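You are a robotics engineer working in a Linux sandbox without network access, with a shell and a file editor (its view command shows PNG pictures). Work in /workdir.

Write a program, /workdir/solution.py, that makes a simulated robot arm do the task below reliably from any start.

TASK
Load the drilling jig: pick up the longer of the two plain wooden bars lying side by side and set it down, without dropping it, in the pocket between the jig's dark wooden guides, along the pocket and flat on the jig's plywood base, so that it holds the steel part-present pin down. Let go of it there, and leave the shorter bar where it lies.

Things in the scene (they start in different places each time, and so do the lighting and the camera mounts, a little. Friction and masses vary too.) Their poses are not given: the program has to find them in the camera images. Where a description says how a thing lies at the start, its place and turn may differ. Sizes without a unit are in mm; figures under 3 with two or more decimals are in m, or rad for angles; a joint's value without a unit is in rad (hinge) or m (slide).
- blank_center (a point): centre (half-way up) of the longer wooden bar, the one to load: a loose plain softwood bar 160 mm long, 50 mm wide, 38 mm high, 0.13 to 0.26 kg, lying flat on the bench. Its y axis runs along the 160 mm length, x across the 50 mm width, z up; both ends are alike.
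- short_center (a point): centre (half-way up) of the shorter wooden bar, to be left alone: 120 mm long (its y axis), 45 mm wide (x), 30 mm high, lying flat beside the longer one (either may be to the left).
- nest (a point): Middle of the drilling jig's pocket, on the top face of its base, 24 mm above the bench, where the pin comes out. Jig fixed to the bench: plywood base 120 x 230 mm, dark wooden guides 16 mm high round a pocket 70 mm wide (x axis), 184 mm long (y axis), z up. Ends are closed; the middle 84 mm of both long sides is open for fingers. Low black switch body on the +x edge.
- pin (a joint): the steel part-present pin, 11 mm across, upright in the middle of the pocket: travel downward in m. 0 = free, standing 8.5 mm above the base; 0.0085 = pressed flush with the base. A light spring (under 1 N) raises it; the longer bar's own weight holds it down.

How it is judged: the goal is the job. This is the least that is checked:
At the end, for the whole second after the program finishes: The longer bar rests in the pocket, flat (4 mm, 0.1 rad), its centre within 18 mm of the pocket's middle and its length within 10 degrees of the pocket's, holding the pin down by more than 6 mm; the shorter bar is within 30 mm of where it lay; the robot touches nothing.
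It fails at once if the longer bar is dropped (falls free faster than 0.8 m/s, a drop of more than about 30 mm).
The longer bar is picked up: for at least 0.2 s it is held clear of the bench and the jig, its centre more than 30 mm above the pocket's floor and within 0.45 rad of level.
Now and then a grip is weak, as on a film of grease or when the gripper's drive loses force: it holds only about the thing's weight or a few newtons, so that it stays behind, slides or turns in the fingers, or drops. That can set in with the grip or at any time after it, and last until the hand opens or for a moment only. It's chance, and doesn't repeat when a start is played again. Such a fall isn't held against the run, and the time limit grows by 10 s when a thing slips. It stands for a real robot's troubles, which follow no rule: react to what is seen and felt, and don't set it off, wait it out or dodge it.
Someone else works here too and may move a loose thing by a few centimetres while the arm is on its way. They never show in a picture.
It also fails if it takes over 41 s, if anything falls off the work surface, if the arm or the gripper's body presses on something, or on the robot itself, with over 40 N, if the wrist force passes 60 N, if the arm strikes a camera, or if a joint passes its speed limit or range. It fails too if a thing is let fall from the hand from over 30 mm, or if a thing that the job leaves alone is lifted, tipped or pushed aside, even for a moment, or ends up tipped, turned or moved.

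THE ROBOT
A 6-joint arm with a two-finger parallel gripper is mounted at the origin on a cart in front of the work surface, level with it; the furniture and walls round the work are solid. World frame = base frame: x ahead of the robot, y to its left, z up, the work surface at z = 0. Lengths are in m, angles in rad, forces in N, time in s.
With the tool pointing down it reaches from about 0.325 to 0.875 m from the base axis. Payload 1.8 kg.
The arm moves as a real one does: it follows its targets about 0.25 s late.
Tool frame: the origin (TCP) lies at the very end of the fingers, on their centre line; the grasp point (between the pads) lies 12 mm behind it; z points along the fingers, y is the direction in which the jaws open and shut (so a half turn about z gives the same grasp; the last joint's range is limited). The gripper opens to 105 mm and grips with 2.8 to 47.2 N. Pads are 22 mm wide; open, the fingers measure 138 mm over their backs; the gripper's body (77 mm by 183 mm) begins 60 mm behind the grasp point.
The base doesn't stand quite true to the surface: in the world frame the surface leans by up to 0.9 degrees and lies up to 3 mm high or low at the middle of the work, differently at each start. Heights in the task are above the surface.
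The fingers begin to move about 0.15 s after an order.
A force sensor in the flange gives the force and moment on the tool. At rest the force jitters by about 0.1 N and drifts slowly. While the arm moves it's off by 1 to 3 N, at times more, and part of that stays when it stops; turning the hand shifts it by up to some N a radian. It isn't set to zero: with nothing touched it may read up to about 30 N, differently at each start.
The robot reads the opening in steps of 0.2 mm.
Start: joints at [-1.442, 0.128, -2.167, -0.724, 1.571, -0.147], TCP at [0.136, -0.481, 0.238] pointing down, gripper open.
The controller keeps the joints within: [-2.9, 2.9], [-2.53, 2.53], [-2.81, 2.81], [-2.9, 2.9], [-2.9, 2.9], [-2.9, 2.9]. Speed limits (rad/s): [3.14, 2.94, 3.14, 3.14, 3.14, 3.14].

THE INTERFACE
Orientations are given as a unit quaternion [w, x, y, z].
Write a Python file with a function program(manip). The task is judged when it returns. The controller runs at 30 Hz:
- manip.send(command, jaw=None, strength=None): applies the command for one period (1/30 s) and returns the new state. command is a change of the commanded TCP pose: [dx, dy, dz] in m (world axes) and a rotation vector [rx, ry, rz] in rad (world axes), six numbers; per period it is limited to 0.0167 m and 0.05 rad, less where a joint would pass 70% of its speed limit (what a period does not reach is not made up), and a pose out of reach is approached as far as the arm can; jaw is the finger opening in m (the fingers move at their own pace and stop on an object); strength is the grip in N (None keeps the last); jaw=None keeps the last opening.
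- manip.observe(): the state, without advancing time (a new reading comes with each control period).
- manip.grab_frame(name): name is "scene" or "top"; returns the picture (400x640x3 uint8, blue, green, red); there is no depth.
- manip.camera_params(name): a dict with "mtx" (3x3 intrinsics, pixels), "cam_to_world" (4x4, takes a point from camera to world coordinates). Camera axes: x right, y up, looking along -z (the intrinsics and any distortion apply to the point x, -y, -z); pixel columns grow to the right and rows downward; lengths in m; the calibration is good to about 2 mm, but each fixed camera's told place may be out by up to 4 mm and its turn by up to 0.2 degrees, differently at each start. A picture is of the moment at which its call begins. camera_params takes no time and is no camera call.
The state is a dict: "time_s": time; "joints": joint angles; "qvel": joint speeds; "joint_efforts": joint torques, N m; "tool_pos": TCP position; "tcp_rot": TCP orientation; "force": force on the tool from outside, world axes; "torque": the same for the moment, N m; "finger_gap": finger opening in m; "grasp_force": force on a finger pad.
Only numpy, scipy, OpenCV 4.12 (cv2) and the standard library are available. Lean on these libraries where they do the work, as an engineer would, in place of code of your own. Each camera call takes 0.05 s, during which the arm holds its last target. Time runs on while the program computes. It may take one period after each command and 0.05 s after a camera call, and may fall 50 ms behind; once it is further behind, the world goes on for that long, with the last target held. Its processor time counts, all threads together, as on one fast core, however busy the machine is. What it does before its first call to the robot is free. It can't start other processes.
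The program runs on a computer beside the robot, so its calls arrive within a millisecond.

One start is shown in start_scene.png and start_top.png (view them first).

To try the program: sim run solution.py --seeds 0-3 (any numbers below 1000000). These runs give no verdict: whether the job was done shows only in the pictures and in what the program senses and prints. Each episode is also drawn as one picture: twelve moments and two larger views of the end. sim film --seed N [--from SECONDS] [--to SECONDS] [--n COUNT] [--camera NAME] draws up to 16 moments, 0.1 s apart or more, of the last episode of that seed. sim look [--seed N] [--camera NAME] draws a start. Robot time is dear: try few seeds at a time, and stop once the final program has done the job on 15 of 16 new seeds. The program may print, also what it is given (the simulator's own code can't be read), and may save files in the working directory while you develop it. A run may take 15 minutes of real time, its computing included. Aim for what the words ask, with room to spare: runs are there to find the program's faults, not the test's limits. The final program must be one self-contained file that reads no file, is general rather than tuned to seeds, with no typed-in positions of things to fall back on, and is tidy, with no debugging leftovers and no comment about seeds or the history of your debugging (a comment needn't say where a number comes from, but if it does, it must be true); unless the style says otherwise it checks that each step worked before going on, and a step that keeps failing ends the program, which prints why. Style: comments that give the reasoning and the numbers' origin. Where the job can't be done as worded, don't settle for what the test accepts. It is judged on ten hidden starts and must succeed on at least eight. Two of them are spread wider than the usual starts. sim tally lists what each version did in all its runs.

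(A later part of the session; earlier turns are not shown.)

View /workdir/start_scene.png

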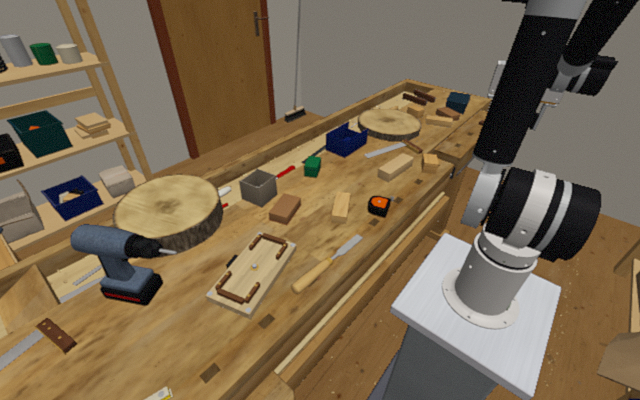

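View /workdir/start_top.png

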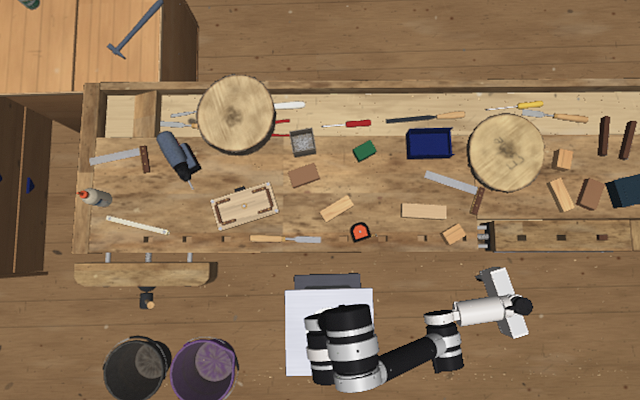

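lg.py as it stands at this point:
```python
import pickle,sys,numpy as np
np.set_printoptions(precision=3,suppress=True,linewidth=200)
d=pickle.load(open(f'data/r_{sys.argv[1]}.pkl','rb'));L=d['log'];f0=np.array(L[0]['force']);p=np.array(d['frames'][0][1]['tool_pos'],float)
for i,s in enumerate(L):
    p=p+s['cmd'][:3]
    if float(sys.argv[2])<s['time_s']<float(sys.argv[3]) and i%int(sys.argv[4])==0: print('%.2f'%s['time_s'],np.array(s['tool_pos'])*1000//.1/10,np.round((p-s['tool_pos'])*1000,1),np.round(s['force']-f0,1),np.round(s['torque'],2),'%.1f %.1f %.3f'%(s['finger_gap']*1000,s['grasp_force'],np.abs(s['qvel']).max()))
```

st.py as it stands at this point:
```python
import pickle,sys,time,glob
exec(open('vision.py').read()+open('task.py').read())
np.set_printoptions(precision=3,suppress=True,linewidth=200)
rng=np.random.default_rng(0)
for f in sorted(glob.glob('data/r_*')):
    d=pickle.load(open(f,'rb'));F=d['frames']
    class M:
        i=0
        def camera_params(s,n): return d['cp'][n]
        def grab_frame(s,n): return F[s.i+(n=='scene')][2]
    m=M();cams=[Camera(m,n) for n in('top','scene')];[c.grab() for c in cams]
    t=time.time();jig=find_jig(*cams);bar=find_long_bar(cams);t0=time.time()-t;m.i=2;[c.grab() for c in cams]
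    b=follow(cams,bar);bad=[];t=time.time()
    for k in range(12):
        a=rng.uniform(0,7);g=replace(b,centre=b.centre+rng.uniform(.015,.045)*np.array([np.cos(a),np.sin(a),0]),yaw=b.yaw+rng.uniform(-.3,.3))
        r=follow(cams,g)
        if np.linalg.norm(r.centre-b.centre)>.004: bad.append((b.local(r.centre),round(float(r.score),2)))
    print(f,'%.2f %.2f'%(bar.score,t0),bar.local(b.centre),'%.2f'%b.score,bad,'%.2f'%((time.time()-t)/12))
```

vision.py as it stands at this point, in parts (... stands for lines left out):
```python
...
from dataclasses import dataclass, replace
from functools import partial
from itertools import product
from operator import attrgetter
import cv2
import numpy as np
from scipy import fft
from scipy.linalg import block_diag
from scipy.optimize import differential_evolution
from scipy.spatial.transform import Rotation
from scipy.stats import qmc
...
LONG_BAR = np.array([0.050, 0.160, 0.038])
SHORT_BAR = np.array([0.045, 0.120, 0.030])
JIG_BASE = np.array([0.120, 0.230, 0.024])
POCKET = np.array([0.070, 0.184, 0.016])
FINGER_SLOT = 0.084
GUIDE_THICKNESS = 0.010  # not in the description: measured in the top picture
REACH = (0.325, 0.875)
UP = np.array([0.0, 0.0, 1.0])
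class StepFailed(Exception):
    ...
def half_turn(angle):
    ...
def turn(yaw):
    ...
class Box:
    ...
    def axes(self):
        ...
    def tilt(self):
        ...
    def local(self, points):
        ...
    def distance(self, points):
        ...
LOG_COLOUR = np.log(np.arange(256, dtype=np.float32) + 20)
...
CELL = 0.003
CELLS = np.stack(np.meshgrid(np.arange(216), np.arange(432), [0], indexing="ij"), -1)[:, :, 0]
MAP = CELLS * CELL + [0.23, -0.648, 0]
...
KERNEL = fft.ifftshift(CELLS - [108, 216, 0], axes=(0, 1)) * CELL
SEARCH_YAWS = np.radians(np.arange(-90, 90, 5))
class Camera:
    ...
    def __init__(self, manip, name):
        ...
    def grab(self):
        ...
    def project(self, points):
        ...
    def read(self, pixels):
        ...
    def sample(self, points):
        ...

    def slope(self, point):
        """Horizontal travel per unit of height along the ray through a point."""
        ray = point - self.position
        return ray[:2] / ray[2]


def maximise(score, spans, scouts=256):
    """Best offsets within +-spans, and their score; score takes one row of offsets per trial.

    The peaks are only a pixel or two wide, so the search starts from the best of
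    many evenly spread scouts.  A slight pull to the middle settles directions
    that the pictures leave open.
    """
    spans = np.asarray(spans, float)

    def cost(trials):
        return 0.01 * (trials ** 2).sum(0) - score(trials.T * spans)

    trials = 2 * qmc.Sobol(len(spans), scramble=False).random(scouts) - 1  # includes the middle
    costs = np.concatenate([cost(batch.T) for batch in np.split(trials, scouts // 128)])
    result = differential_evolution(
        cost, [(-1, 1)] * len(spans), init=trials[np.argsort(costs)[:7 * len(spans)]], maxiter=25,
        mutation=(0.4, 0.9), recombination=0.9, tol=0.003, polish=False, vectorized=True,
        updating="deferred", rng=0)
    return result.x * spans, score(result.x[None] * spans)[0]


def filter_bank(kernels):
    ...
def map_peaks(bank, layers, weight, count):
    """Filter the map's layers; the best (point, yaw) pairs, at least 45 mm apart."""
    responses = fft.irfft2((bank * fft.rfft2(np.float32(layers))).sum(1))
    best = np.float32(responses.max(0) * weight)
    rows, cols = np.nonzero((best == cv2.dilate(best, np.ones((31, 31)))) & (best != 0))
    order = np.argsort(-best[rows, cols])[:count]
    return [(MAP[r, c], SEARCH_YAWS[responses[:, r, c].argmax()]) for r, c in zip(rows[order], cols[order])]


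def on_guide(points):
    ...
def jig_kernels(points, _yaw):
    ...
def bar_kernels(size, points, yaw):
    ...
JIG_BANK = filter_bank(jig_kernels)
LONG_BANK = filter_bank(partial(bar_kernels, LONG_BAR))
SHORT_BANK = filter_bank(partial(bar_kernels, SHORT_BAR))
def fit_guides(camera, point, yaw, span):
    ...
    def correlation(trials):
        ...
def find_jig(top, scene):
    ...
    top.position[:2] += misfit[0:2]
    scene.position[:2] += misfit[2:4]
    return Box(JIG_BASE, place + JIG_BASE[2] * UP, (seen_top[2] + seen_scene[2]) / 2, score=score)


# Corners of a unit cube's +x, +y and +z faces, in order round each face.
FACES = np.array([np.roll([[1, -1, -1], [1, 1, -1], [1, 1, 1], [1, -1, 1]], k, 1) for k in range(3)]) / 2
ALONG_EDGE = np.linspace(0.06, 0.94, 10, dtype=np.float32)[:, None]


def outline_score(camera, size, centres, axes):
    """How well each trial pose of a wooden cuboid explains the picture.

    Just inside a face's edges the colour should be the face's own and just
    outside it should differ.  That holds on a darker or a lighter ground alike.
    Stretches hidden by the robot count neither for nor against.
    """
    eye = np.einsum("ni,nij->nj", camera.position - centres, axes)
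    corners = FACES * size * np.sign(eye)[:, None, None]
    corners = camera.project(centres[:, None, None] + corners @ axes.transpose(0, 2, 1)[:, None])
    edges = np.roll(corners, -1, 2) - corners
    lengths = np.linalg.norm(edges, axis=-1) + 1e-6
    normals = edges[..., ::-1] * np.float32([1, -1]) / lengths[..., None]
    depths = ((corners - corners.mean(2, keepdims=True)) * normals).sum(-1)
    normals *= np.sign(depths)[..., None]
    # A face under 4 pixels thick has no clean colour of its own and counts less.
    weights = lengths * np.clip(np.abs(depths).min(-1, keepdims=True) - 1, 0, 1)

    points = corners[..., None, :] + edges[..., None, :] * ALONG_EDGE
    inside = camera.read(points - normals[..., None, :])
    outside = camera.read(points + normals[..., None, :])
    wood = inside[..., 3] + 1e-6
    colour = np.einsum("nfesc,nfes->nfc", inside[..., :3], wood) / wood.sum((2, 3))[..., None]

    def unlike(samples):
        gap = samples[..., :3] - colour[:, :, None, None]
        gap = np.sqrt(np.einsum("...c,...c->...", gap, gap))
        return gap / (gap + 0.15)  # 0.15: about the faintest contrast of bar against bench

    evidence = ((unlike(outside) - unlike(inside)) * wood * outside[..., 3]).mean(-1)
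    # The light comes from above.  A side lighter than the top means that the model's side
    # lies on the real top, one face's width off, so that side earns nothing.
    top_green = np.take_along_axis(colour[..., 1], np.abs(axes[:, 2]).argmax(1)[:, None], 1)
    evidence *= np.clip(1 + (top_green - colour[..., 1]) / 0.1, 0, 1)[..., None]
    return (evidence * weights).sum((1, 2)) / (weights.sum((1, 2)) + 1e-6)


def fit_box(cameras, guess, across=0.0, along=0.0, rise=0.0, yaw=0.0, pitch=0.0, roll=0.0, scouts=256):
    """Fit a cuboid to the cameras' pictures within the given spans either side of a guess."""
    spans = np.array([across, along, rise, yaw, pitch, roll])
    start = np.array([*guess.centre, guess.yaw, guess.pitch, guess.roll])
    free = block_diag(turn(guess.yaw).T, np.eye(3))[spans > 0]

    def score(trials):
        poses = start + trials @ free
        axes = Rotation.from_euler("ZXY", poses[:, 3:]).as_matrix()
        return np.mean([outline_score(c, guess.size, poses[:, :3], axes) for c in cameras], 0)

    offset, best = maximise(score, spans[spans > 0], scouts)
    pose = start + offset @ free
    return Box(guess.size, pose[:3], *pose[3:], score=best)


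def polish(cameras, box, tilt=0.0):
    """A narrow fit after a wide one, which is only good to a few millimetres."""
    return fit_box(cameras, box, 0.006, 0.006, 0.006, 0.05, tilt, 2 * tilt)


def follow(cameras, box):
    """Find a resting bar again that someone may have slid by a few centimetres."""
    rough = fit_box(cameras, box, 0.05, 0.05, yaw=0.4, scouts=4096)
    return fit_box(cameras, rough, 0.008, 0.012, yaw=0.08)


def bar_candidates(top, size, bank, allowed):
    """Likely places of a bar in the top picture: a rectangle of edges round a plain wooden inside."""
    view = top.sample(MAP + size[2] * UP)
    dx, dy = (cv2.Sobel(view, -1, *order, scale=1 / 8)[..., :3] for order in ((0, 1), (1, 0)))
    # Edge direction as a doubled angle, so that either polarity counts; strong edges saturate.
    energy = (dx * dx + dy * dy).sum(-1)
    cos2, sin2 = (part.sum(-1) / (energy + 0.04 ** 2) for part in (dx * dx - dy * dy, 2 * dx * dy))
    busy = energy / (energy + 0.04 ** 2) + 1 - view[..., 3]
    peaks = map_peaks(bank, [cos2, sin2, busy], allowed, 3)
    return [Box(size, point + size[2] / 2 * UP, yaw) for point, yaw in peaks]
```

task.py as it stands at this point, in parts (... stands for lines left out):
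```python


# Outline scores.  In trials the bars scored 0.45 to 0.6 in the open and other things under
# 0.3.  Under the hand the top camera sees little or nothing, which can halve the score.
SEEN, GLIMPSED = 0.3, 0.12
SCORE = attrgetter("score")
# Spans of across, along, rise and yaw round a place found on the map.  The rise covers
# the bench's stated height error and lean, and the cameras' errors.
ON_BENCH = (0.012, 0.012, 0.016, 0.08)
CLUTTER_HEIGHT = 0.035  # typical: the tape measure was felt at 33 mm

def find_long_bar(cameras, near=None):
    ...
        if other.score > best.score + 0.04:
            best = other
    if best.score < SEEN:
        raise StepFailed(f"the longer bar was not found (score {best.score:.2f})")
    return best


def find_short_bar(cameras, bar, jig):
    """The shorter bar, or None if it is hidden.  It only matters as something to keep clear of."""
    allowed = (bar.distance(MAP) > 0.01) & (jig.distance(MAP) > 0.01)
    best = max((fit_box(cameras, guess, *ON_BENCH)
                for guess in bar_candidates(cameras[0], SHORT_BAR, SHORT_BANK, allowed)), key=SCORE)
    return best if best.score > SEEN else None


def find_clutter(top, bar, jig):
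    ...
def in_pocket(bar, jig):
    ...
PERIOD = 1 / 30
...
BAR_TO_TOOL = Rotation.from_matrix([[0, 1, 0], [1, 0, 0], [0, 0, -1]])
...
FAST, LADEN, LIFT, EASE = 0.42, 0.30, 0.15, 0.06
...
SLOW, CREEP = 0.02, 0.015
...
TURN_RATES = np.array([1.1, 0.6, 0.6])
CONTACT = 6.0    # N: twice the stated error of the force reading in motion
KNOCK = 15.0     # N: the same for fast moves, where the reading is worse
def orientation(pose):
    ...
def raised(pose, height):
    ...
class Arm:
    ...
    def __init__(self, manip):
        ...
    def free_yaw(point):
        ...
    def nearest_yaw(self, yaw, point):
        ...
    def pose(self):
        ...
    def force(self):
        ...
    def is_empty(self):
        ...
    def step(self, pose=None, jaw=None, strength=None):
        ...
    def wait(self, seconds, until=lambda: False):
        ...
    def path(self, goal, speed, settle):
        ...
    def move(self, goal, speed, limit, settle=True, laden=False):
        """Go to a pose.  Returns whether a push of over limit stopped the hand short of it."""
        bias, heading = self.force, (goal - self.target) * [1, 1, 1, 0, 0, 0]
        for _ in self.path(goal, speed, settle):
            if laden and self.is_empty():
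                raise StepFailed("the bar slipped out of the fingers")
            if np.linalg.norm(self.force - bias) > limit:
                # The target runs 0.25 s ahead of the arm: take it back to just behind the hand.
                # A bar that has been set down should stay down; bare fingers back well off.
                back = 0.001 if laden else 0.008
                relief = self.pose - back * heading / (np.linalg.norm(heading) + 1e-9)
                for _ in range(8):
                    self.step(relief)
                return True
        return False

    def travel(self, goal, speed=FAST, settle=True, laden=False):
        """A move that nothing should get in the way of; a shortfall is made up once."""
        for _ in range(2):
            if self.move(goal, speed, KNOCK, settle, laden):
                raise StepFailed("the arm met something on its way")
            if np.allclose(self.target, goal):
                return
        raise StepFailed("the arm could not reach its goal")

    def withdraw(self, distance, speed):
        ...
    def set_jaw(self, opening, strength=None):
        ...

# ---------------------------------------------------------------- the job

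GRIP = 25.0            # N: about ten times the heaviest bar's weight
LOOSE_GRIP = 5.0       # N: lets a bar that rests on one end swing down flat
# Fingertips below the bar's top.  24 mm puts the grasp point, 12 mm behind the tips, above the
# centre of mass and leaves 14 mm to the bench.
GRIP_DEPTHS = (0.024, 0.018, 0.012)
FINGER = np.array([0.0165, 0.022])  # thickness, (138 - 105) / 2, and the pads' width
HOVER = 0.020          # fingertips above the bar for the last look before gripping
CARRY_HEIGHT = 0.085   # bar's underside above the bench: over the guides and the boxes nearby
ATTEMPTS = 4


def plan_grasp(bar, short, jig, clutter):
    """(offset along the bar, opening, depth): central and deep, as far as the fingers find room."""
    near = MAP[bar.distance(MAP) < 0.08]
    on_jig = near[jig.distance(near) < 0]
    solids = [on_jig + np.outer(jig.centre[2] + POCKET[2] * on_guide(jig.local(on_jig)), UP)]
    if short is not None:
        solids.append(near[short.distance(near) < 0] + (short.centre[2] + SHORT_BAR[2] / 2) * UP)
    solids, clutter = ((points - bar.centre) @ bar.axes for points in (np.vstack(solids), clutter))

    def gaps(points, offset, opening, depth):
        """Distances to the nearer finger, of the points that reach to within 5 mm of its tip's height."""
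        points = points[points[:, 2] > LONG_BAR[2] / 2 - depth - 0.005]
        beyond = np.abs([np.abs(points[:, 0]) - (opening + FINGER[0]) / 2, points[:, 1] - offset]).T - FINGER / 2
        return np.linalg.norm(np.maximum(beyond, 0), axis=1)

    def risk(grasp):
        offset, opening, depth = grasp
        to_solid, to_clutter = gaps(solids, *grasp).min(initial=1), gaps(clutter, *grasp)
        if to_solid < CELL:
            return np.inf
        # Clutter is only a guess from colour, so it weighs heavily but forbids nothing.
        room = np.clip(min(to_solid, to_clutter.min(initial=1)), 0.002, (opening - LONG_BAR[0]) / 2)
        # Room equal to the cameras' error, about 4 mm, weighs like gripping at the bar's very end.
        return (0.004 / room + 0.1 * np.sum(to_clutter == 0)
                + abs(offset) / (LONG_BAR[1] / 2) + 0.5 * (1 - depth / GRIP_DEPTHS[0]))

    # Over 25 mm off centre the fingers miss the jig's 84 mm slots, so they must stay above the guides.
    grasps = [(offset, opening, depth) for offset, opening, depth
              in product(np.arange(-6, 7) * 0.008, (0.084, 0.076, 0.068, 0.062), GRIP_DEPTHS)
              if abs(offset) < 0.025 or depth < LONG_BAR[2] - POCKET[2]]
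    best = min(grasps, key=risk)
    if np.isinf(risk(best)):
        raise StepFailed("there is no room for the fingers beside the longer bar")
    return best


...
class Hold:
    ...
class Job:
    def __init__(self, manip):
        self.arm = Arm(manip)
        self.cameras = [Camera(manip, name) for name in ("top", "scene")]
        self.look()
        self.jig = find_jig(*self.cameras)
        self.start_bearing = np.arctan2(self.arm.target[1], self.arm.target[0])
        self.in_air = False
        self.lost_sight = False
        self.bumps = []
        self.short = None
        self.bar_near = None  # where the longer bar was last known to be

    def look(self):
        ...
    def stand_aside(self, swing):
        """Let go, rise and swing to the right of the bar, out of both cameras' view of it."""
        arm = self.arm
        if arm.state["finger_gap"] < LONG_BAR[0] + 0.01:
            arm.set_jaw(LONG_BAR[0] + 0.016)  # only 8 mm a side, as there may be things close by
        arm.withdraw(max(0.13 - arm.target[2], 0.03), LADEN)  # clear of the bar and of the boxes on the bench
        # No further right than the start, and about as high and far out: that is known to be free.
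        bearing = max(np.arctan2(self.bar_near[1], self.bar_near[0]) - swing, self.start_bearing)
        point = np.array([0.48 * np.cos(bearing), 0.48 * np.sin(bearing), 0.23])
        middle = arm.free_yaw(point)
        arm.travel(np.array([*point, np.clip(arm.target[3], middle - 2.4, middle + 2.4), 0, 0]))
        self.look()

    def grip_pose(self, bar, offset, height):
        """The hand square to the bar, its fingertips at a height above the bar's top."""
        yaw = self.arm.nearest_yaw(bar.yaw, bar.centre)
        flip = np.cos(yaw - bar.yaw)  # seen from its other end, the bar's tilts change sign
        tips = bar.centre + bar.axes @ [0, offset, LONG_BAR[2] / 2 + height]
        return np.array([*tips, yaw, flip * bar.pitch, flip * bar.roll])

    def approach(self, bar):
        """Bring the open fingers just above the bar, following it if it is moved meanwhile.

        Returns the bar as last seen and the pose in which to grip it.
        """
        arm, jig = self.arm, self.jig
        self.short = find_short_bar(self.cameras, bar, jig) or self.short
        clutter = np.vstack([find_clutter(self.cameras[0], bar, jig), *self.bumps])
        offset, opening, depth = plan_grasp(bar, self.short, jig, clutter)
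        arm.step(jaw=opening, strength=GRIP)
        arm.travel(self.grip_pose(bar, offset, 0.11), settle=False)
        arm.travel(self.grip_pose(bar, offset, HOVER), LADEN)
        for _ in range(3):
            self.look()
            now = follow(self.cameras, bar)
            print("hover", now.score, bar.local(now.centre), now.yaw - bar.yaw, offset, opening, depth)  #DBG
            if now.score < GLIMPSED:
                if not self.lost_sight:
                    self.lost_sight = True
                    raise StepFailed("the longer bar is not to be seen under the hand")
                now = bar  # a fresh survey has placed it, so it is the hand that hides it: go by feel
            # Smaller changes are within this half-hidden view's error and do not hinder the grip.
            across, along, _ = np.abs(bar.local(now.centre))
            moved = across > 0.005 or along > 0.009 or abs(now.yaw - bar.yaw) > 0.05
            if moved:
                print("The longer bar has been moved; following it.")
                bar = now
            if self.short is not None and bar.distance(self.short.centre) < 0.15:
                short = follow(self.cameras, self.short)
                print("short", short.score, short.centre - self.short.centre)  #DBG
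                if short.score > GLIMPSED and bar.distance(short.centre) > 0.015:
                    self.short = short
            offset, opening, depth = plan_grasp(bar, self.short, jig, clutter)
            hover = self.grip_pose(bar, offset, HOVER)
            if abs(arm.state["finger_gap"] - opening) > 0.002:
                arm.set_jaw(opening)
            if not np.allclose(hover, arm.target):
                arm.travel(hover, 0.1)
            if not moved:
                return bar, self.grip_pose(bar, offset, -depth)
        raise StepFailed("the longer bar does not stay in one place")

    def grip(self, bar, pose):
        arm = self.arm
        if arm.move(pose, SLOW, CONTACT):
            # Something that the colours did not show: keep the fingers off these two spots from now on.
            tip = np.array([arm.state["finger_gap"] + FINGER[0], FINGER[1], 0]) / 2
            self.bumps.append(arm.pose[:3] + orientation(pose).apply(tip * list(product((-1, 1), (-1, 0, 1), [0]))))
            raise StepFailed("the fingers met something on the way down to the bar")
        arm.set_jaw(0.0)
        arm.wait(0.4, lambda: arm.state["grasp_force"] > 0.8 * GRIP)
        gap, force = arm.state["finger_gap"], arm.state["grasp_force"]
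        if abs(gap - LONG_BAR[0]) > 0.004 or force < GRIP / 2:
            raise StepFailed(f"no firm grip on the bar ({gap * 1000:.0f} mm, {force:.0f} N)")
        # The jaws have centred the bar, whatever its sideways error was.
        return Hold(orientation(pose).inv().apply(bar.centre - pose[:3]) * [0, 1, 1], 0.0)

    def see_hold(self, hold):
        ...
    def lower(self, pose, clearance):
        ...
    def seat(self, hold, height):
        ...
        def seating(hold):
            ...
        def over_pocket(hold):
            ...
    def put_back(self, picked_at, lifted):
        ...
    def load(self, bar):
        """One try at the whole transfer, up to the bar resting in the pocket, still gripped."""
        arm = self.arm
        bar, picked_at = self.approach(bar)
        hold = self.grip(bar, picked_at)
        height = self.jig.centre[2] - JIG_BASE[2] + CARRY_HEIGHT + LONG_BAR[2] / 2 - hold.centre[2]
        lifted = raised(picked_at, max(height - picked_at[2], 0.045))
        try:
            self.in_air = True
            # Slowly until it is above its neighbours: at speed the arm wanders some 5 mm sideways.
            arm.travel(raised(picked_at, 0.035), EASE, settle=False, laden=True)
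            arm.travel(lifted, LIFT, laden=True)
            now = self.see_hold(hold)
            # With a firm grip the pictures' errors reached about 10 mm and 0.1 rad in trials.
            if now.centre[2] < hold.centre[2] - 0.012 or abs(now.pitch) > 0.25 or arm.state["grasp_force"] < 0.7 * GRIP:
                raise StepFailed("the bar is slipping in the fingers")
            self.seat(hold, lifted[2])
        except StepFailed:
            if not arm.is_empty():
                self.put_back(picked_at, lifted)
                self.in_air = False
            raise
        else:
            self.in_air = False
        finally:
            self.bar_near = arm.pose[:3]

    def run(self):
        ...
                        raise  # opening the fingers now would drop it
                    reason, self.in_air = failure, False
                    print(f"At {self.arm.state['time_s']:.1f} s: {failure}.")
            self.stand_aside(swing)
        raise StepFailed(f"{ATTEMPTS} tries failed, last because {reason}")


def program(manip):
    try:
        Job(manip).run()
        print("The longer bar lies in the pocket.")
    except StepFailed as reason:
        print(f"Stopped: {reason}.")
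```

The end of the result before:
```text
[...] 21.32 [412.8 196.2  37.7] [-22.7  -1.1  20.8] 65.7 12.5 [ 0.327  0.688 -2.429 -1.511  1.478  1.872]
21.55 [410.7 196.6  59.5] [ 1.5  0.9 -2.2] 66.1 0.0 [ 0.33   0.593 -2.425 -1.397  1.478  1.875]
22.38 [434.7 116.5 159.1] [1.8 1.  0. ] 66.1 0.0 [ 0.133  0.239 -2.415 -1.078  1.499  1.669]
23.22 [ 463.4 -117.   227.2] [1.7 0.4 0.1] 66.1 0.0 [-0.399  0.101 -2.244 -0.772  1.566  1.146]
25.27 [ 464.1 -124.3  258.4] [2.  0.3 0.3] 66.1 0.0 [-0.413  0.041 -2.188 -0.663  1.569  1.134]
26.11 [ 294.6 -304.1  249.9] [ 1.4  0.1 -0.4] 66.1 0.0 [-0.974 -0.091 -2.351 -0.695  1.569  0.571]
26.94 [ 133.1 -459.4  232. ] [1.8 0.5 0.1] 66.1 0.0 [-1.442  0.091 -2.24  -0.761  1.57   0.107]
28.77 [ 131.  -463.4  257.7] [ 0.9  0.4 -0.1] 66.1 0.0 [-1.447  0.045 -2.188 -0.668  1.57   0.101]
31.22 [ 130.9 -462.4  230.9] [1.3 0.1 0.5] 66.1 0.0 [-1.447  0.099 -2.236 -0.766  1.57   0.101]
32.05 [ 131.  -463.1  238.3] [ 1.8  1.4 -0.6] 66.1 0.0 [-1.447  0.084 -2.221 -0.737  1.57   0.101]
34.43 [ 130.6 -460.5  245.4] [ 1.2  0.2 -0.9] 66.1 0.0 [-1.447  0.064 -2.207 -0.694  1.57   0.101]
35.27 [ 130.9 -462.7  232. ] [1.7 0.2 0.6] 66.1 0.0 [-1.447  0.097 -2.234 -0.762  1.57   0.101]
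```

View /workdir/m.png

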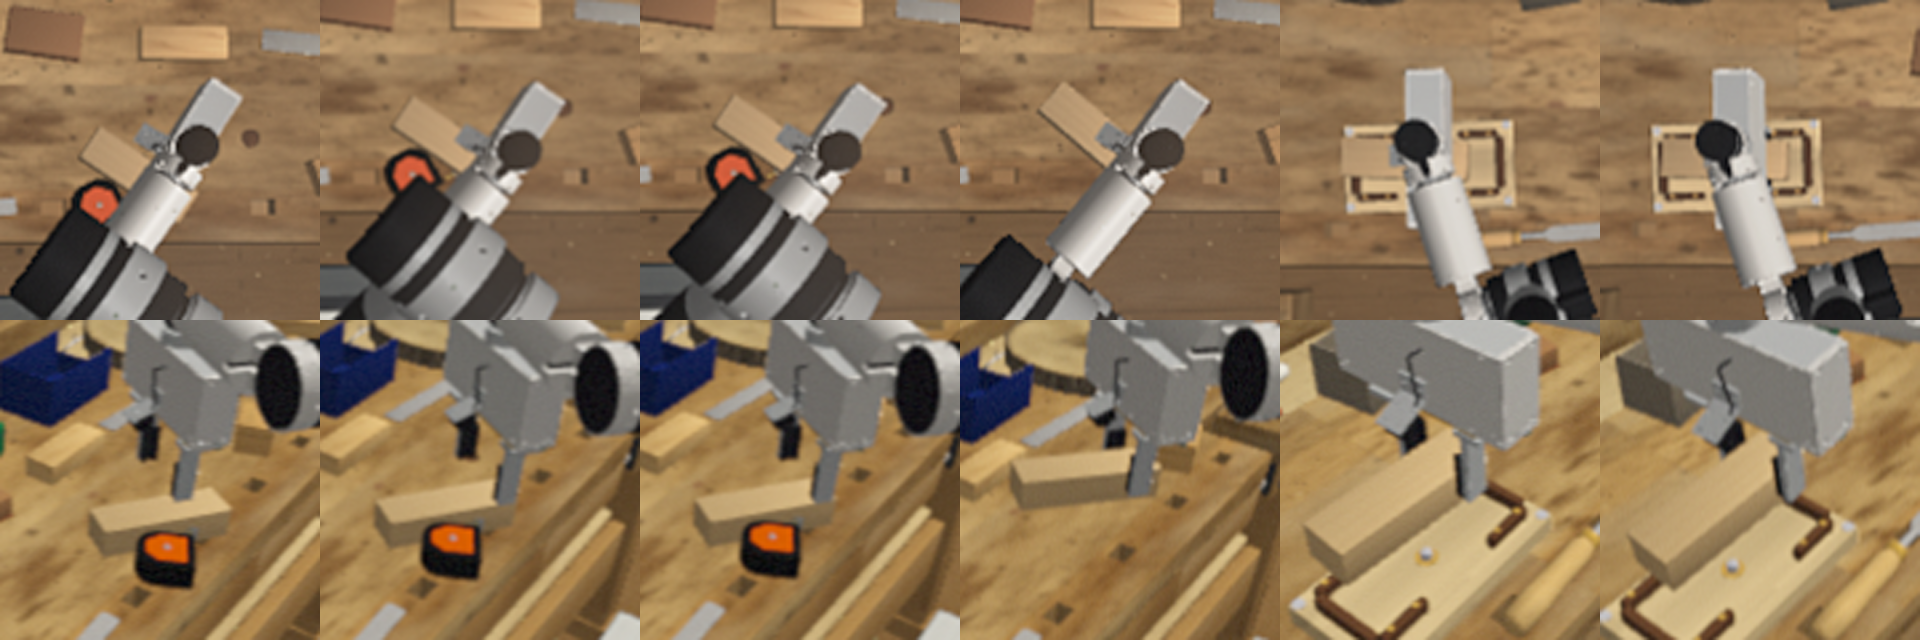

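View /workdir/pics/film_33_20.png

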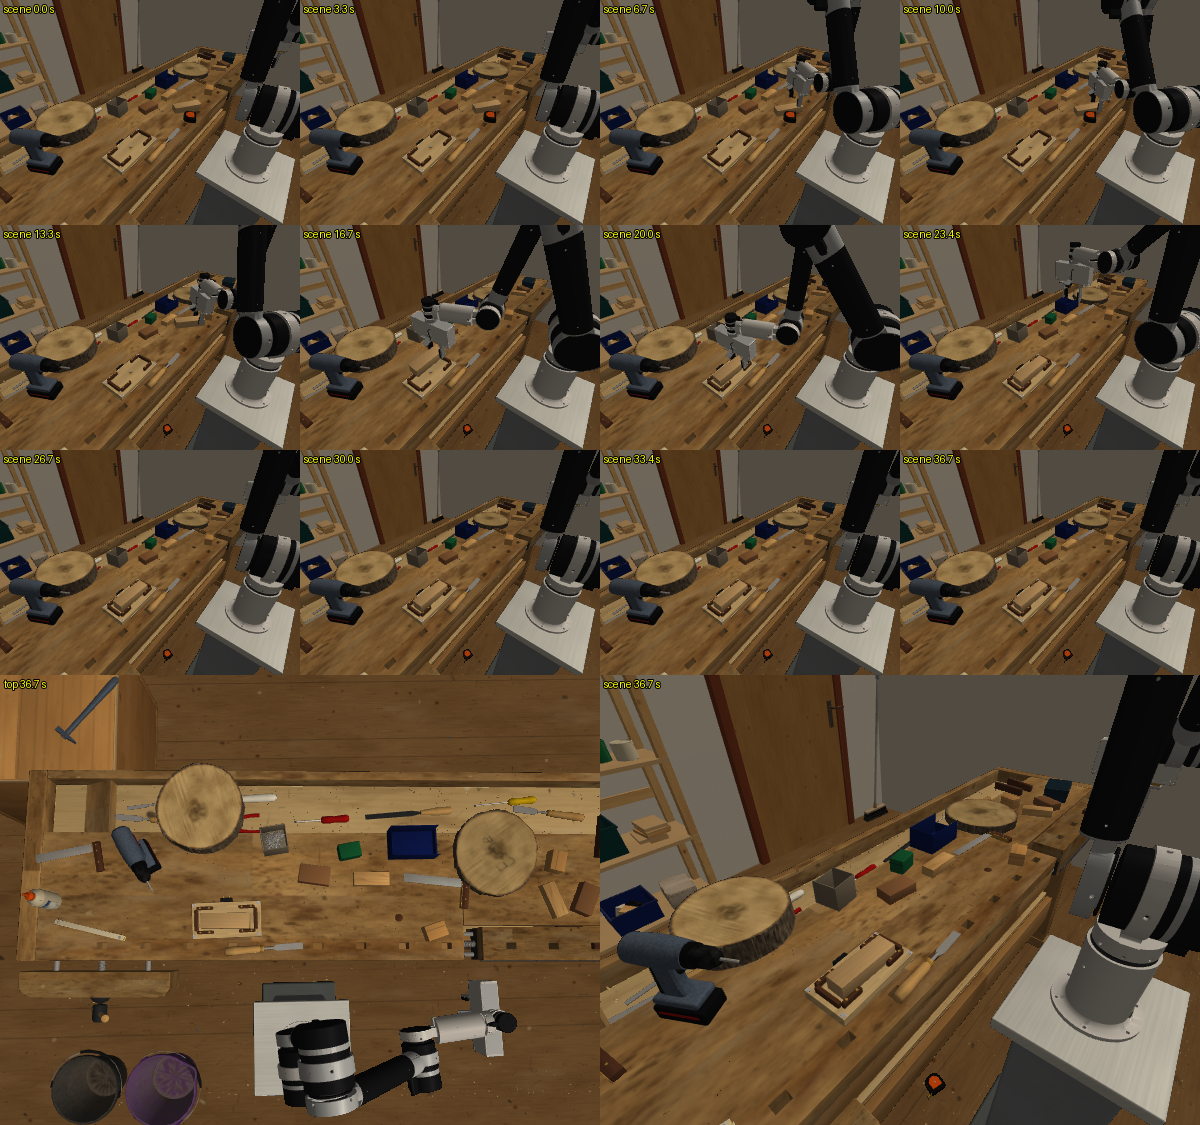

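```bash
cd /workdir; sim film --seed 20 --from 11.0 --to 12.1 --n 12 --camera scene;  python3 lg.py 0.28565 11.0 11.7 1; python3 lg.py 0.25343 32.5 34.5 2
```

```text
picture: /workdir/pics/part_1_20.png
11.03 [ 345.3 -210.8   16.3] [ 0.1  0.4 -1.7] [ 5.5 -1.   0.8] [-0.01 -0.08 -0.15] 76.1 0.0 0.041
11.06 [ 345.3 -210.8   16.1] [ 0.1  0.4 -1.4] [ 4.9 -1.4  0.4] [ 0.   -0.08 -0.17] 76.1 0.0 0.030
11.09 [ 345.4 -210.8   15.9] [ 0.1  0.4 -1.3] [ 5.  -1.8  0.5] [-0.   -0.09 -0.17] 76.1 0.0 0.021
11.12 [ 345.4 -210.9   15.8] [ 0.   0.5 -1.2] [ 5.1 -1.9  0.7] [ 0.01 -0.08 -0.17] 76.1 0.0 0.018
11.16 [ 345.4 -210.9   15.8] [-0.   0.5 -1.2] [ 5.3 -1.3  1. ] [ 0.02 -0.09 -0.15] 76.1 0.0 0.011
11.19 [ 345.5 -211.    15.8] [-0.1  0.5 -1.2] [ 5.1 -1.5  0.8] [ 0.02 -0.09 -0.16] 76.1 0.0 0.009
11.22 [ 345.5 -211.    15.8] [-0.1  0.6 -1.2] [ 5.3 -1.4  0.7] [-0.   -0.08 -0.17] 76.1 0.0 0.010
11.26 [ 345.6 -211.    15.8] [-0.1  0.6 -1.2] [ 5.3 -1.3  0.7] [ 0.01 -0.08 -0.15] 75.3 0.0 0.006
11.29 [ 345.6 -211.    15.8] [-0.1  0.6 -1.2] [ 5.  -1.4  0.5] [-0.   -0.08 -0.18] 71.9 0.0 0.006
11.32 [ 345.6 -211.    15.8] [-0.1  0.6 -1.2] [5.3 0.3 0.6] [ 0.17 -0.1  -0.16] 67.0 0.2 0.031
11.36 [ 345.5 -211.    15.8] [-0.1  0.6 -1.1] [ 4.1 -0.1  1. ] [ 0.23  0.07 -0.17] 61.3 0.6 0.012
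11.39 [ 345.6 -211.1   15.8] [-0.2  0.7 -1.1] [ 5.7 -3.9  0.2] [-0.27 -0.12 -0.2 ] 55.3 19.2 0.080
11.43 [ 345.8 -211.1   15.9] [-0.4  0.7 -1.3] [15.  -1.3 -3.7] [-0.19 -1.59 -1.09] 51.3 25.5 0.379
11.46 [ 345.6 -211.2   15.8] [-0.1  0.8 -1.2] [ 4.9 -0.4 -1.4] [ 0.13  0.06 -0.14] 51.1 24.5 0.019
11.49 [ 345.6 -211.2   15.8] [-0.2  0.8 -1.2] [ 5.5 -1.4  0.3] [-0.08 -0.04 -0.18] 51.1 24.5 0.002
11.53 [ 345.6 -211.2   15.8] [-0.2  0.8 -1.2] [ 5.8 -1.9  1.4] [-0.09 -0.11 -0.2 ] 51.1 24.4 0.002
11.56 [ 345.6 -211.2   15.8] [-0.2  0.8 -1.2] [ 5.8 -1.6  1.7] [-0.06 -0.06 -0.2 ] 51.1 24.2 0.001
11.59 [ 345.6 -211.2   15.8] [-0.2  0.8 -1.2] [ 5.7 -1.8  1.8] [-0.06 -0.08 -0.19] 51.1 24.2 0.001
11.62 [ 345.6 -211.2   15.8] [-0.2  0.8 -1.2] [ 5.9 -1.4  1.8] [-0.05 -0.06 -0.19] 51.1 24.2 0.001
11.66 [ 345.6 -211.2   15.8] [-0.2  0.8 -0.9] [ 5.9 -1.5  1.9] [-0.07 -0.07 -0.2 ] 51.1 24.2 0.001
11.69 [ 345.6 -211.2   15.8] [-0.2  0.8  0.1] [ 6.  -1.3  1.8] [-0.07 -0.05 -0.19] 51.1 24.2 0.001
32.52 [489.2 176.5  51.4] [ 0.   0.5 -4.4] [-0.8 -0.8 -1.3] [-0.11  0.06 -0.07] 49.9 25.0 0.049
32.58 [489.1 176.5  50.4] [ 0.1  0.5 -4.4] [-0.7 -0.5 -1.4] [-0.13  0.03 -0.11] 49.9 25.0 0.048
32.65 [489.1 176.5  49.4] [ 0.1  0.6 -4.4] [-0.9 -0.3 -1.6] [-0.1   0.03 -0.12] 49.9 25.0 0.049
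32.72 [489.  176.5  48.4] [ 0.2  0.6 -4.4] [-0.6  0.  -1.2] [-0.12  0.06 -0.09] 49.9 25.0 0.046
32.78 [488.9 176.5  47.4] [ 0.2  0.6 -4.3] [-1.2 -0.6 -1.2] [-0.11  0.05 -0.1 ] 49.9 25.0 0.047
32.85 [488.9 176.4  46.3] [ 0.3  0.6 -4.3] [-1.1 -0.6 -1.3] [-0.12  0.05 -0.11] 49.9 25.0 0.049
32.92 [488.8 176.4  45.3] [ 0.4  0.6 -4.2] [-1.  -0.8 -1.3] [-0.11  0.05 -0.09] 49.9 25.0 0.048
32.98 [488.7 176.4  44.3] [ 0.5  0.6 -4.2] [-0.7 -0.4 -1.1] [-0.13  0.03 -0.09] 49.9 25.0 0.048
33.05 [488.7 176.4  43.3] [ 0.5  0.6 -4.2] [-0.6 -0.5 -0.5] [-0.13  0.05 -0.1 ] 49.9 25.0 0.048
33.12 [488.6 176.4  42.3] [ 0.6  0.7 -4.2] [-0.5 -0.6 -1.1] [-0.12  0.03 -0.1 ] 49.9 25.0 0.048
33.18 [488.5 176.4  41.2] [ 0.7  0.7 -4.1] [-0.7 -0.6 -0.3] [-0.09  0.04 -0.08] 49.9 25.0 0.049
33.25 [488.4 176.3  40.2] [ 0.8  0.7 -4.1] [-1.2 -1.  -0.1] [-0.12  0.04 -0.1 ] 49.9 25.0 0.049
33.32 [488.3 176.3  39.2] [ 0.9  0.7 -4. ] [-1.  -0.8 -0.9] [-0.11  0.   -0.09] 49.9 25.0 0.049
33.38 [488.2 176.3  38.1] [ 1.   0.7 -4. ] [-0.7 -0.7 -0.6] [-0.12  0.03 -0.09] 49.9 25.0 0.048
33.45 [488.1 176.3  37.1] [ 1.1  0.8 -3.9] [-0.6 -0.9 -0.3] [-0.12  0.04 -0.09] 49.9 25.0 0.048
33.52 [487.9 176.2  36. ] [ 1.2  0.8 -3.9] [-1.1 -0.8 -0.4] [-0.11  0.01 -0.1 ] 49.9 25.0 0.048
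33.58 [488.1 176.3  35.2] [ 1.1  0.7 -4.1] [-3.9 -2.2 10.1] [-0.01  0.69 -0.06] 49.9 24.9 0.081
33.65 [488.8 176.5  35.3] [-0.8 -0.2  1. ] [-5.5 -1.8 16.6] [-0.03  1.17 -0.06] 49.9 24.9 0.068
33.72 [489.  176.5  35.3] [-0.9 -0.2  1. ] [-5.7 -2.  17.4] [-0.03  1.25 -0.06] 49.9 24.9 0.002
33.78 [489.  176.5  35.3] [-0.9 -0.2  1. ] [-5.3 -2.1 17. ] [-0.06  1.21 -0.06] 49.9 24.9 0.001
33.85 [489.  176.5  35.3] [-0.9 -0.2  1. ] [-5.6 -2.2 16.9] [-0.05  1.21 -0.06] 49.9 24.9 0.001
33.92 [489.  176.5  35.3] [-0.9 -0.2  1. ] [-5.5 -2.2 17.1] [-0.08  1.21 -0.05] 49.9 24.9 0.002
33.98 [489.  176.5  35.3] [-1.  -0.2  0.9] [-4.7 -1.8 16.6] [-0.02  1.08 -0.14] 49.9 24.9 0.004
34.05 [488.3 176.   34.5] [-0.3  0.3  1.7] [-0.3 -0.7 -0.1] [-0.11  0.   -0.1 ] 54.1 0.0 0.052
34.12 [487.7 175.9  33.9] [0.4 0.4 2.3] [-1.  -0.8  0.6] [-0.1   0.03 -0.1 ] 62.4 0.0 0.044
34.18 [487.3 175.8  34. ] [0.7 0.5 2.3] [-1.2 -0.9  0.2] [-0.12  0.04 -0.11] 65.2 0.0 0.039
34.25 [487.5 175.8  34.8] [0.6 0.5 1.5] [-0.7 -0.   0.3] [-0.15  0.05 -0.11] 65.7 0.0 0.039
34.32 [487.8 175.9  35.7] [0.3 0.4 0.5] [-1.1 -0.3  0.4] [-0.11  0.04 -0.09] 65.9 0.0 0.034
34.38 [488.  175.9  36.4] [ 0.1  0.4 -0.1] [-1.1 -0.3 -0.2] [-0.13  0.02 -0.11] 66.1 0.0 0.021
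34.45 [488.  175.9  36.8] [0.  0.4 1.8] [-0.9 -0.7 -0.6] [-0.13  0.02 -0.11] 66.1 0.0 0.014
```

View /workdir/pics/part_1_20.png

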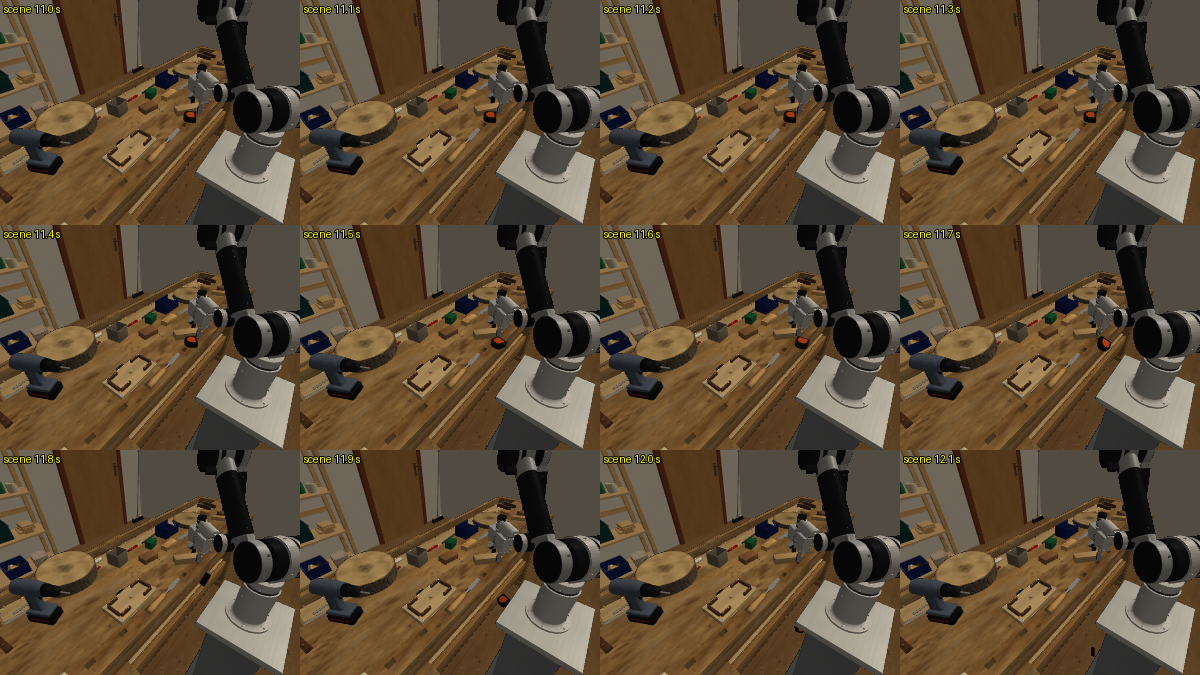

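```bash
cd /workdir; python3 - <<'E'
def rep(a,b):
    global t
    assert a in t,a
    t=t.replace(a,b)
t=open('vision.py').read()
rep('''    trials = 2 * qmc.Sobol(len(spans), scramble=False).random(scouts) - 1  # includes the middle
''','''    trials = SCOUTS[:scouts, :len(spans)]
''')
rep('''def maximise''','''SCOUTS = 2 * qmc.Sobol(6, scramble=False).random(4096) - 1  # evenly spread, the middle included


def maximise''')
rep('''    responses = fft.irfft2((bank * fft.rfft2(np.float32(layers))).sum(1))
''','''    spectra = fft.rfft2(np.float32(layers))
    responses = np.array([fft.irfft2((kernels * spectra).sum(0)) for kernels in bank])
''')
rep("ALONG_EDGE = np.linspace(0.06, 0.94, 10, dtype=np.float32)[:, None]\n","")
rep("def outline_score(camera, size, centres, axes):","def outline_score(camera, size, centres, axes, samples):")
rep("edges[..., None, :] * ALONG_EDGE","edges[..., None, :] * np.linspace(0.05, 0.95, samples, dtype=np.float32)[:, None]")
rep("def unlike(samples):\n        gap = samples[","def unlike(pixels):\n        gap = pixels[")
rep("roll=0.0, scouts=256):","roll=0.0,\n            scouts=256, samples=10):")
rep("poses[:, :3], axes) for","poses[:, :3], axes, samples) for")
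a=t.index("def polish");b=t.index("def bar_candidates")
t=t[:a]+'''def polish(cameras, box, tilt=0.0):
    """A narrow, closely sampled fit after a wide one, which is only good to a few millimetres."""
    return fit_box(cameras, box, 0.006, 0.006, 0.006, 0.05, tilt, 2 * tilt, samples=28)


'''+t[b:]
open('vision.py','w').write(t)

t=open('task.py').read()
a=t.index("# Outline scores.");b=t.index("def find_short_bar")
t=t[:a]+'''# Outline scores.  In trials the bars scored 0.4 to 0.65 on the bench and other things under 0.3.
# Under the hand, or against the jig's like-coloured base, the bar's score can be less than half.
SEEN, GLIMPSED = 0.3, 0.12
CLEARLY_BETTER = 0.04  # more than the extra freedom of a wider fit usually buys
SCORE = attrgetter("score")
# Spans of across, along, rise and yaw round a place found on the map.  The rise covers
# the bench's stated height error and lean, and the cameras' errors.
ON_BENCH = (0.012, 0.012, 0.016, 0.08)
CLUTTER_HEIGHT = 0.035  # typical: the tape measure was felt at 33 mm


def find_untouched_bar(cameras):
    """The longer bar, lying flat anywhere on the bench."""
    best = max((fit_box(cameras, guess, *ON_BENCH)
                for guess in bar_candidates(cameras[0], LONG_BAR, LONG_BANK, True)), key=SCORE)
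    best = polish(cameras, best)
    return best if best.score > SEEN else None


def find_handled_bar(cameras, near, jig):
    """The longer bar after it was set down or fell, lying anyhow within 0.3 m of a point."""
    guesses = bar_candidates(cameras[0], LONG_BAR, LONG_BANK, np.linalg.norm((MAP - near)[..., :2], axis=-1) < 0.3)
    # Level: on the bench, or on the jig or another thing up to 40 mm high.
    fits = [max((fit_box(cameras, replace(guess, centre=guess.centre + height * UP), *ON_BENCH)
                 for height in (0, 0.028)), key=SCORE) for guess in guesses]
    # The map search can miss it against the jig's base, so the pocket is always tried.
    seated = fit_box(cameras, Box(LONG_BAR, jig.centre + LONG_BAR[2] / 2 * UP, jig.yaw),
                     0.010, 0.012, 0.005, 0.12, scouts=512)
    level = polish(cameras, max(*fits, seated, key=SCORE))
    # Or it leans on something, or has rolled on to its narrow side.
    others = [fit_box(cameras, replace(guess, centre=guess.centre + 0.018 * UP),
                      0.02, 0.02, 0.025, 0.12, 0.45, 0.7, scouts=4096)
              for guess, fit in zip(guesses, fits) if fit.score > 0.7 * level.score]
    others += [level, fit_box(cameras, replace(level, roll=np.pi / 2), *ON_BENCH)]
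    other = polish(cameras, max(others, key=SCORE), 0.08)
    print("flat", level.score, seated.score, "other", other.score, other.pitch, other.roll)  #DBG
    best = other if other.score > level.score + CLEARLY_BETTER else level
    return best if best.score > (SEEN if jig.distance(best.centre) > 0 else SEEN_ON_JIG) else None


def look_again(cameras, box):
    """(score of a resting bar where it was, its new pose if it has been slid by up to 50 mm or None)."""
    stayed = fit_box(cameras, box, 0.005, 0.008, yaw=0.04)
    slid = fit_box(cameras, box, 0.05, 0.05, yaw=0.4, scouts=4096)
    slid = fit_box(cameras, slid, 0.008, 0.012, yaw=0.08)
    print("again", stayed.score, slid.score, box.local(slid.centre))  #DBG
    return stayed.score, slid if slid.score > max(stayed.score + CLEARLY_BETTER, GLIMPSED) else None


'''+t[b:]
rep("SEEN, GLIMPSED = 0.3, 0.12","SEEN, SEEN_ON_JIG, GLIMPSED = 0.3, 0.18, 0.12")
a=t.index("    def approach(");b=t.index("    def grip(")
t=t[:a]+'''    def approach(self, bar):
        """Bring the open fingers just above the bar and check that nothing has been moved meanwhile.

        Returns the pose in which to grip.  The view under the hand is good enough to
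        notice a move but not to aim by, so a move ends this try and a new survey follows.
        """
        arm, jig = self.arm, self.jig
        self.short = find_short_bar(self.cameras, bar, jig) or self.short
        clutter = np.vstack([find_clutter(self.cameras[0], bar, jig), *self.bumps])
        offset, opening, depth = plan_grasp(bar, self.short, jig, clutter)
        print("plan", offset, opening, depth)  #DBG
        arm.step(jaw=opening, strength=GRIP)
        arm.travel(self.grip_pose(bar, offset, 0.11), settle=False)
        arm.travel(self.grip_pose(bar, offset, HOVER), LADEN)

        self.look()
        score, moved = look_again(self.cameras, bar)
        # If it cannot be seen at all after a second survey either, it is the hand that hides it.
        if moved or (score < GLIMPSED and not self.resurveyed):
            self.resurveyed = True
            raise StepFailed("the longer bar is no longer where it was")
        if self.short and bar.distance(self.short.centre) < 0.15:
            _, moved = look_again(self.cameras, self.short)
            if moved and bar.distance(moved.centre) > 0.015:  # any nearer, the fit is on the longer bar
                raise StepFailed("the shorter bar is no longer where it was")
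        return self.grip_pose(bar, offset, -depth)

'''+t[b:]
rep("self.lost_sight = False","self.handled = False\n        self.resurveyed = False")
rep("bar, picked_at = self.approach(bar)","picked_at = self.approach(bar)")
rep('''        arm.set_jaw(0.0)
''','''        # Closing slides and turns the bar into line.  At the fingers' own pace its ends
        # would bat a neighbour away, so they are led in at 40 mm/s.
        self.handled = True
        for opening in np.arange(arm.state["finger_gap"], LONG_BAR[0] - 0.004, -0.04 * PERIOD):
            arm.step(jaw=opening)
        arm.set_jaw(0.0)
''')
rep("GRIP_DEPTHS = (0.024, 0.018, 0.012)","GRIP_DEPTHS = (0.024, 0.016, 0.012)")
rep("# Over 25 mm off centre the fingers miss the jig's 84 mm slots, so they must stay above the guides.","# 31 mm off centre the fingers miss the jig's 84 mm slots.  From 20 mm, to allow for errors,\n    # they have to stay above the guides.")
rep("abs(offset) < 0.025 or","abs(offset) < 0.02 or")
a=t.index("                # The target runs 0.25 s");b=t.index("    def travel")
t=t[:a]+'''                self.relieve(bias, heading / (np.linalg.norm(heading) + 1e-9), laden)
                return True
        return False

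    def relieve(self, bias, heading, laden):
        """Take the target, which runs 0.25 s ahead, back behind the hand until the push has eased.

        Bare fingers back well off.  A bar that has been set down should stay down,
        so there it is 1 mm at first and then 6 mm/s.
        """
        here = self.pose
        for count in range(40):
            self.step(here - heading * (0.001 + 0.0002 * count if laden else 0.008))
            if count >= 6 and np.linalg.norm(self.force - bias) < CONTACT:
                break
        self.step(self.pose)

'''+t[b:]
rep("arm.set_jaw(LONG_BAR[0] + 0.016)  # only 8 mm a side, as there may be things close by","arm.set_jaw(LONG_BAR[0] + 0.012)  # only 6 mm a side, as there may be things close by")
rep('''< LONG_BAR[0] + 0.01:''','''< LONG_BAR[0] + 0.008:''')
a=t.index("    def run(");b=t.index("def program")
t=t[:a]+'''    def survey(self):
        """The longer bar as it lies now.  If the arm may be hiding it, that goes back to its start."""
        for swing in (0.7, np.pi):  # 0.7 rad is 0.33 m on the bench: the hand and forearm are clear of the bar
            if self.bar_near is None:
                self.look()
            else:
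                self.stand_aside(swing)
            if self.handled:
                bar = find_handled_bar(self.cameras, self.bar_near, self.jig)
            else:
                bar = find_untouched_bar(self.cameras)
            if bar:
                print(self.arm.state["time_s"], "bar", bar.centre, bar.yaw, bar.pitch, bar.roll, bar.score, self.jig.local(bar.centre), half_turn(bar.yaw - self.jig.yaw))  #DBG
                self.bar_near = bar.centre
                return bar
        raise StepFailed("the longer bar cannot be found in the pictures")

    def run(self):
        """Returns once the bar is seen in the pocket with the hand away from it."""
        bar = self.survey()
        for _ in range(ATTEMPTS):
            if abs(bar.roll) > np.pi / 4:
                raise StepFailed("the longer bar has rolled on to its side, and this program cannot turn it back")
            if not REACH[0] < np.hypot(*bar.centre[:2]) < REACH[1]:
                raise StepFailed("the longer bar lies out of reach")
            try:
                self.load(bar)
                reason = "the bar did not stay flat in the pocket"
            except StepFailed as failure:
                if self.in_air and not self.arm.is_empty():
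                    raise  # opening the fingers now would drop it
                reason, self.in_air = failure, False
                print(f"At {self.arm.state['time_s']:.1f} s: {failure}.")
            bar = self.survey()
            if in_pocket(bar, self.jig):
                return
        raise StepFailed(f"{ATTEMPTS} tries failed, the last because {reason}")


'''+t[b:]
rep("ATTEMPTS = 4","ATTEMPTS = 5")
open('task.py','w').write(t)
E
cat > st.py <<'E'
import pickle,sys,time,glob
exec((open('vision.py').read()+''.join(l for l in open('task.py') if '#DBG' not in l)))
np.set_printoptions(precision=3,suppress=True,linewidth=200)
rng=np.random.default_rng(0)
for f in sorted(glob.glob('data/r_*'))[int(sys.argv[1])::4]:
    d=pickle.load(open(f,'rb'));F=d['frames']
    class M:
        i=0
        def camera_params(s,n): return d['cp'][n]
        def grab_frame(s,n): return F[s.i+(n=='scene')][2]
    m=M();cams=[Camera(m,n) for n in('top','scene')]
    def go(i): m.i=i;[c.grab() for c in cams]
    go(0);t=time.time();jig=find_jig(*cams);bar=find_untouched_bar(cams);t0=time.time()-t
    empty=polish(cams,fit_box(cams, Box(LONG_BAR, jig.centre + LONG_BAR[2] / 2 * UP, jig.yaw),0.010, 0.012, 0.005, 0.12, scouts=512),.08).score
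    go(2);s,mv=look_again(cams,bar);b=mv or bar;miss=[]
    for k in range(8):
        a=k*np.pi/4;o=np.array([np.cos(a),np.sin(a),0])*rng.uniform(.015,.04)
        s2,m2=look_again(cams,replace(b,centre=b.centre+b.axes@o))
        if not m2 and s2>GLIMPSED: miss.append(o[:2])
    go(len(F)-2);t=time.time();e=find_handled_bar(cams,jig.centre,jig)
    print(f[7:14],'%.2f %.1fs jig %.2f empty %.2f'%(bar.score,t0,jig.score,empty),'hover %.2f'%s,mv and bar.local(mv.centre),'missed',miss,'end',e and (jig.local(e.centre),round(float(e.score),2),round(float(e.tilt),2),bool(in_pocket(e,jig))),'%.1fs'%(time.time()-t))
E
for i in 0 1 2 3; do OMP_NUM_THREADS=1 python3 st.py $i > st$i.txt 2>&1 & done; wait; cat st?.txt
```

```text
0.25343 0.62 2.2s jig 0.93 empty 0.16 hover 0.40 None missed [] end (array([0.   , 0.   , 0.017]), 0.5, 0.0, True) 1.4s
0.26399 0.61 0.5s jig 0.87 empty 0.17 hover 0.04 [-0.031  0.011  0.   ] missed [] end (array([ 0.001, -0.001,  0.018]), 0.5, 0.0, True) 1.0s
0.27065 0.60 0.4s jig 0.90 empty 0.13 hover 0.01 [-0.023 -0.005  0.   ] missed [] end (array([-0.   , -0.   ,  0.017]), 0.49, 0.0, True) 0.9s
0.27781 0.49 0.4s jig 0.90 empty 0.13 hover 0.18 None missed [] end (array([ 0.003, -0.004,  0.019]), 0.46, 0.0, True) 0.9s
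0.28565 0.46 0.5s jig 0.92 empty 0.13 hover 0.03 [-0.027  0.     0.   ] missed [] end (array([-0.01 ,  0.002,  0.023]), 0.26, 0.0, True) 1.5s
0.29857 0.56 0.5s jig 0.92 empty 0.15 hover 0.37 None missed [] end (array([ 0.001, -0.001,  0.017]), 0.41, 0.0, True) 0.9s
0.31371 0.59 0.5s jig 0.90 empty 0.15 hover 0.38 None missed [] end (array([0.001, 0.   , 0.017]), 0.52, 0.0, True) 1.0s
0.25904 0.53 1.9s jig 0.90 empty 0.15 hover 0.21 None missed [] end (array([ 0.   , -0.   ,  0.018]), 0.49, 0.0, True) 1.6s
0.26829 0.63 1.0s jig 0.91 empty 0.21 hover 0.39 None missed [] end (array([-0.001,  0.   ,  0.017]), 0.45, 0.0, True) 0.9s
0.27116 0.57 0.5s jig 0.91 empty 0.14 hover 0.02 [ 0.011 -0.018  0.   ] missed [] end (array([-0.   , -0.001,  0.021]), 0.41, 0.0, True) 0.9s
0.27927 0.56 0.4s jig 0.91 empty 0.14 hover 0.04 [-0.036  0.005  0.   ] missed [] end (array([ 0.001, -0.001,  0.017]), 0.46, 0.0, True) 1.1s
0.29241 0.54 0.6s jig 0.89 empty 0.15 hover 0.17 None missed [] end (array([ 0.006, -0.002,  0.016]), 0.49, 0.0, True) 0.9s
0.30706 0.52 0.5s jig 0.92 empty 0.13 hover 0.33 None missed [] end (array([ 0.002, -0.001,  0.018]), 0.46, 0.0, True) 0.9s
0.31484 0.57 0.5s jig 0.93 empty 0.12 hover 0.37 None missed [] end (array([0.   , 0.002, 0.017]), 0.47, 0.0, True) 0.9s
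0.26031 0.59 1.8s jig 0.92 empty 0.18 hover 0.35 None missed [] end (array([0.   , 0.   , 0.016]), 0.45, 0.0, True) 1.4s
0.26893 0.53 1.0s jig 0.91 empty 0.15 hover 0.36 None missed [] end (array([ 0.001, -0.001,  0.018]), 0.41, 0.0, True) 0.9s
0.27457 0.51 0.9s jig 0.90 empty 0.10 hover 0.04 [0.019 0.001 0.   ] missed [] end (array([-0.   , -0.002,  0.017]), 0.42, 0.0, True) 0.9s
0.28010 0.52 0.5s jig 0.90 empty 0.14 hover 0.05 [-0.022 -0.003  0.   ] missed [] end (array([0.001, 0.001, 0.02 ]), 0.51, 0.0, True) 0.9s
0.29428 0.58 0.5s jig 0.93 empty 0.14 hover 0.39 None missed [] end (array([ 0.001, -0.001,  0.019]), 0.52, 0.0, True) 0.9s
0.30828 0.55 0.4s jig 0.92 empty 0.15 hover 0.02 [-0.011 -0.031  0.   ] missed [] end (array([ 0.001, -0.001,  0.017]), 0.45, 0.0, True) 0.9s
0.26272 0.49 1.8s jig 0.93 empty 0.14 hover 0.33 None missed [] end (array([ 0.   , -0.   ,  0.019]), 0.42, 0.0, True) 1.8s
0.26977 0.48 1.0s jig 0.92 empty 0.17 hover 0.00 [0.018 0.021 0.   ] missed [] end (array([ 0.005, -0.001,  0.016]), 0.38, 0.0, True) 1.0s
0.27704 0.60 0.4s jig 0.90 empty 0.19 hover 0.03 [0.014 0.008 0.   ] missed [] end (array([-0.   , -0.001,  0.019]), 0.51, 0.0, True) 0.9s
0.28451 0.51 0.4s jig 0.88 empty 0.17 hover 0.19 None missed [] end (array([0.002, 0.   , 0.019]), 0.52, 0.0, True) 0.9s
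0.29498 0.52 0.5s jig 0.93 empty 0.14 hover 0.26 None missed [] end (array([0.   , 0.002, 0.016]), 0.41, 0.0, True) 0.9s
0.30952 0.56 0.5s jig 0.93 empty 0.16 hover 0.30 None missed [] end (array([-0.001, -0.001,  0.018]), 0.48, 0.0, True) 0.9s
```

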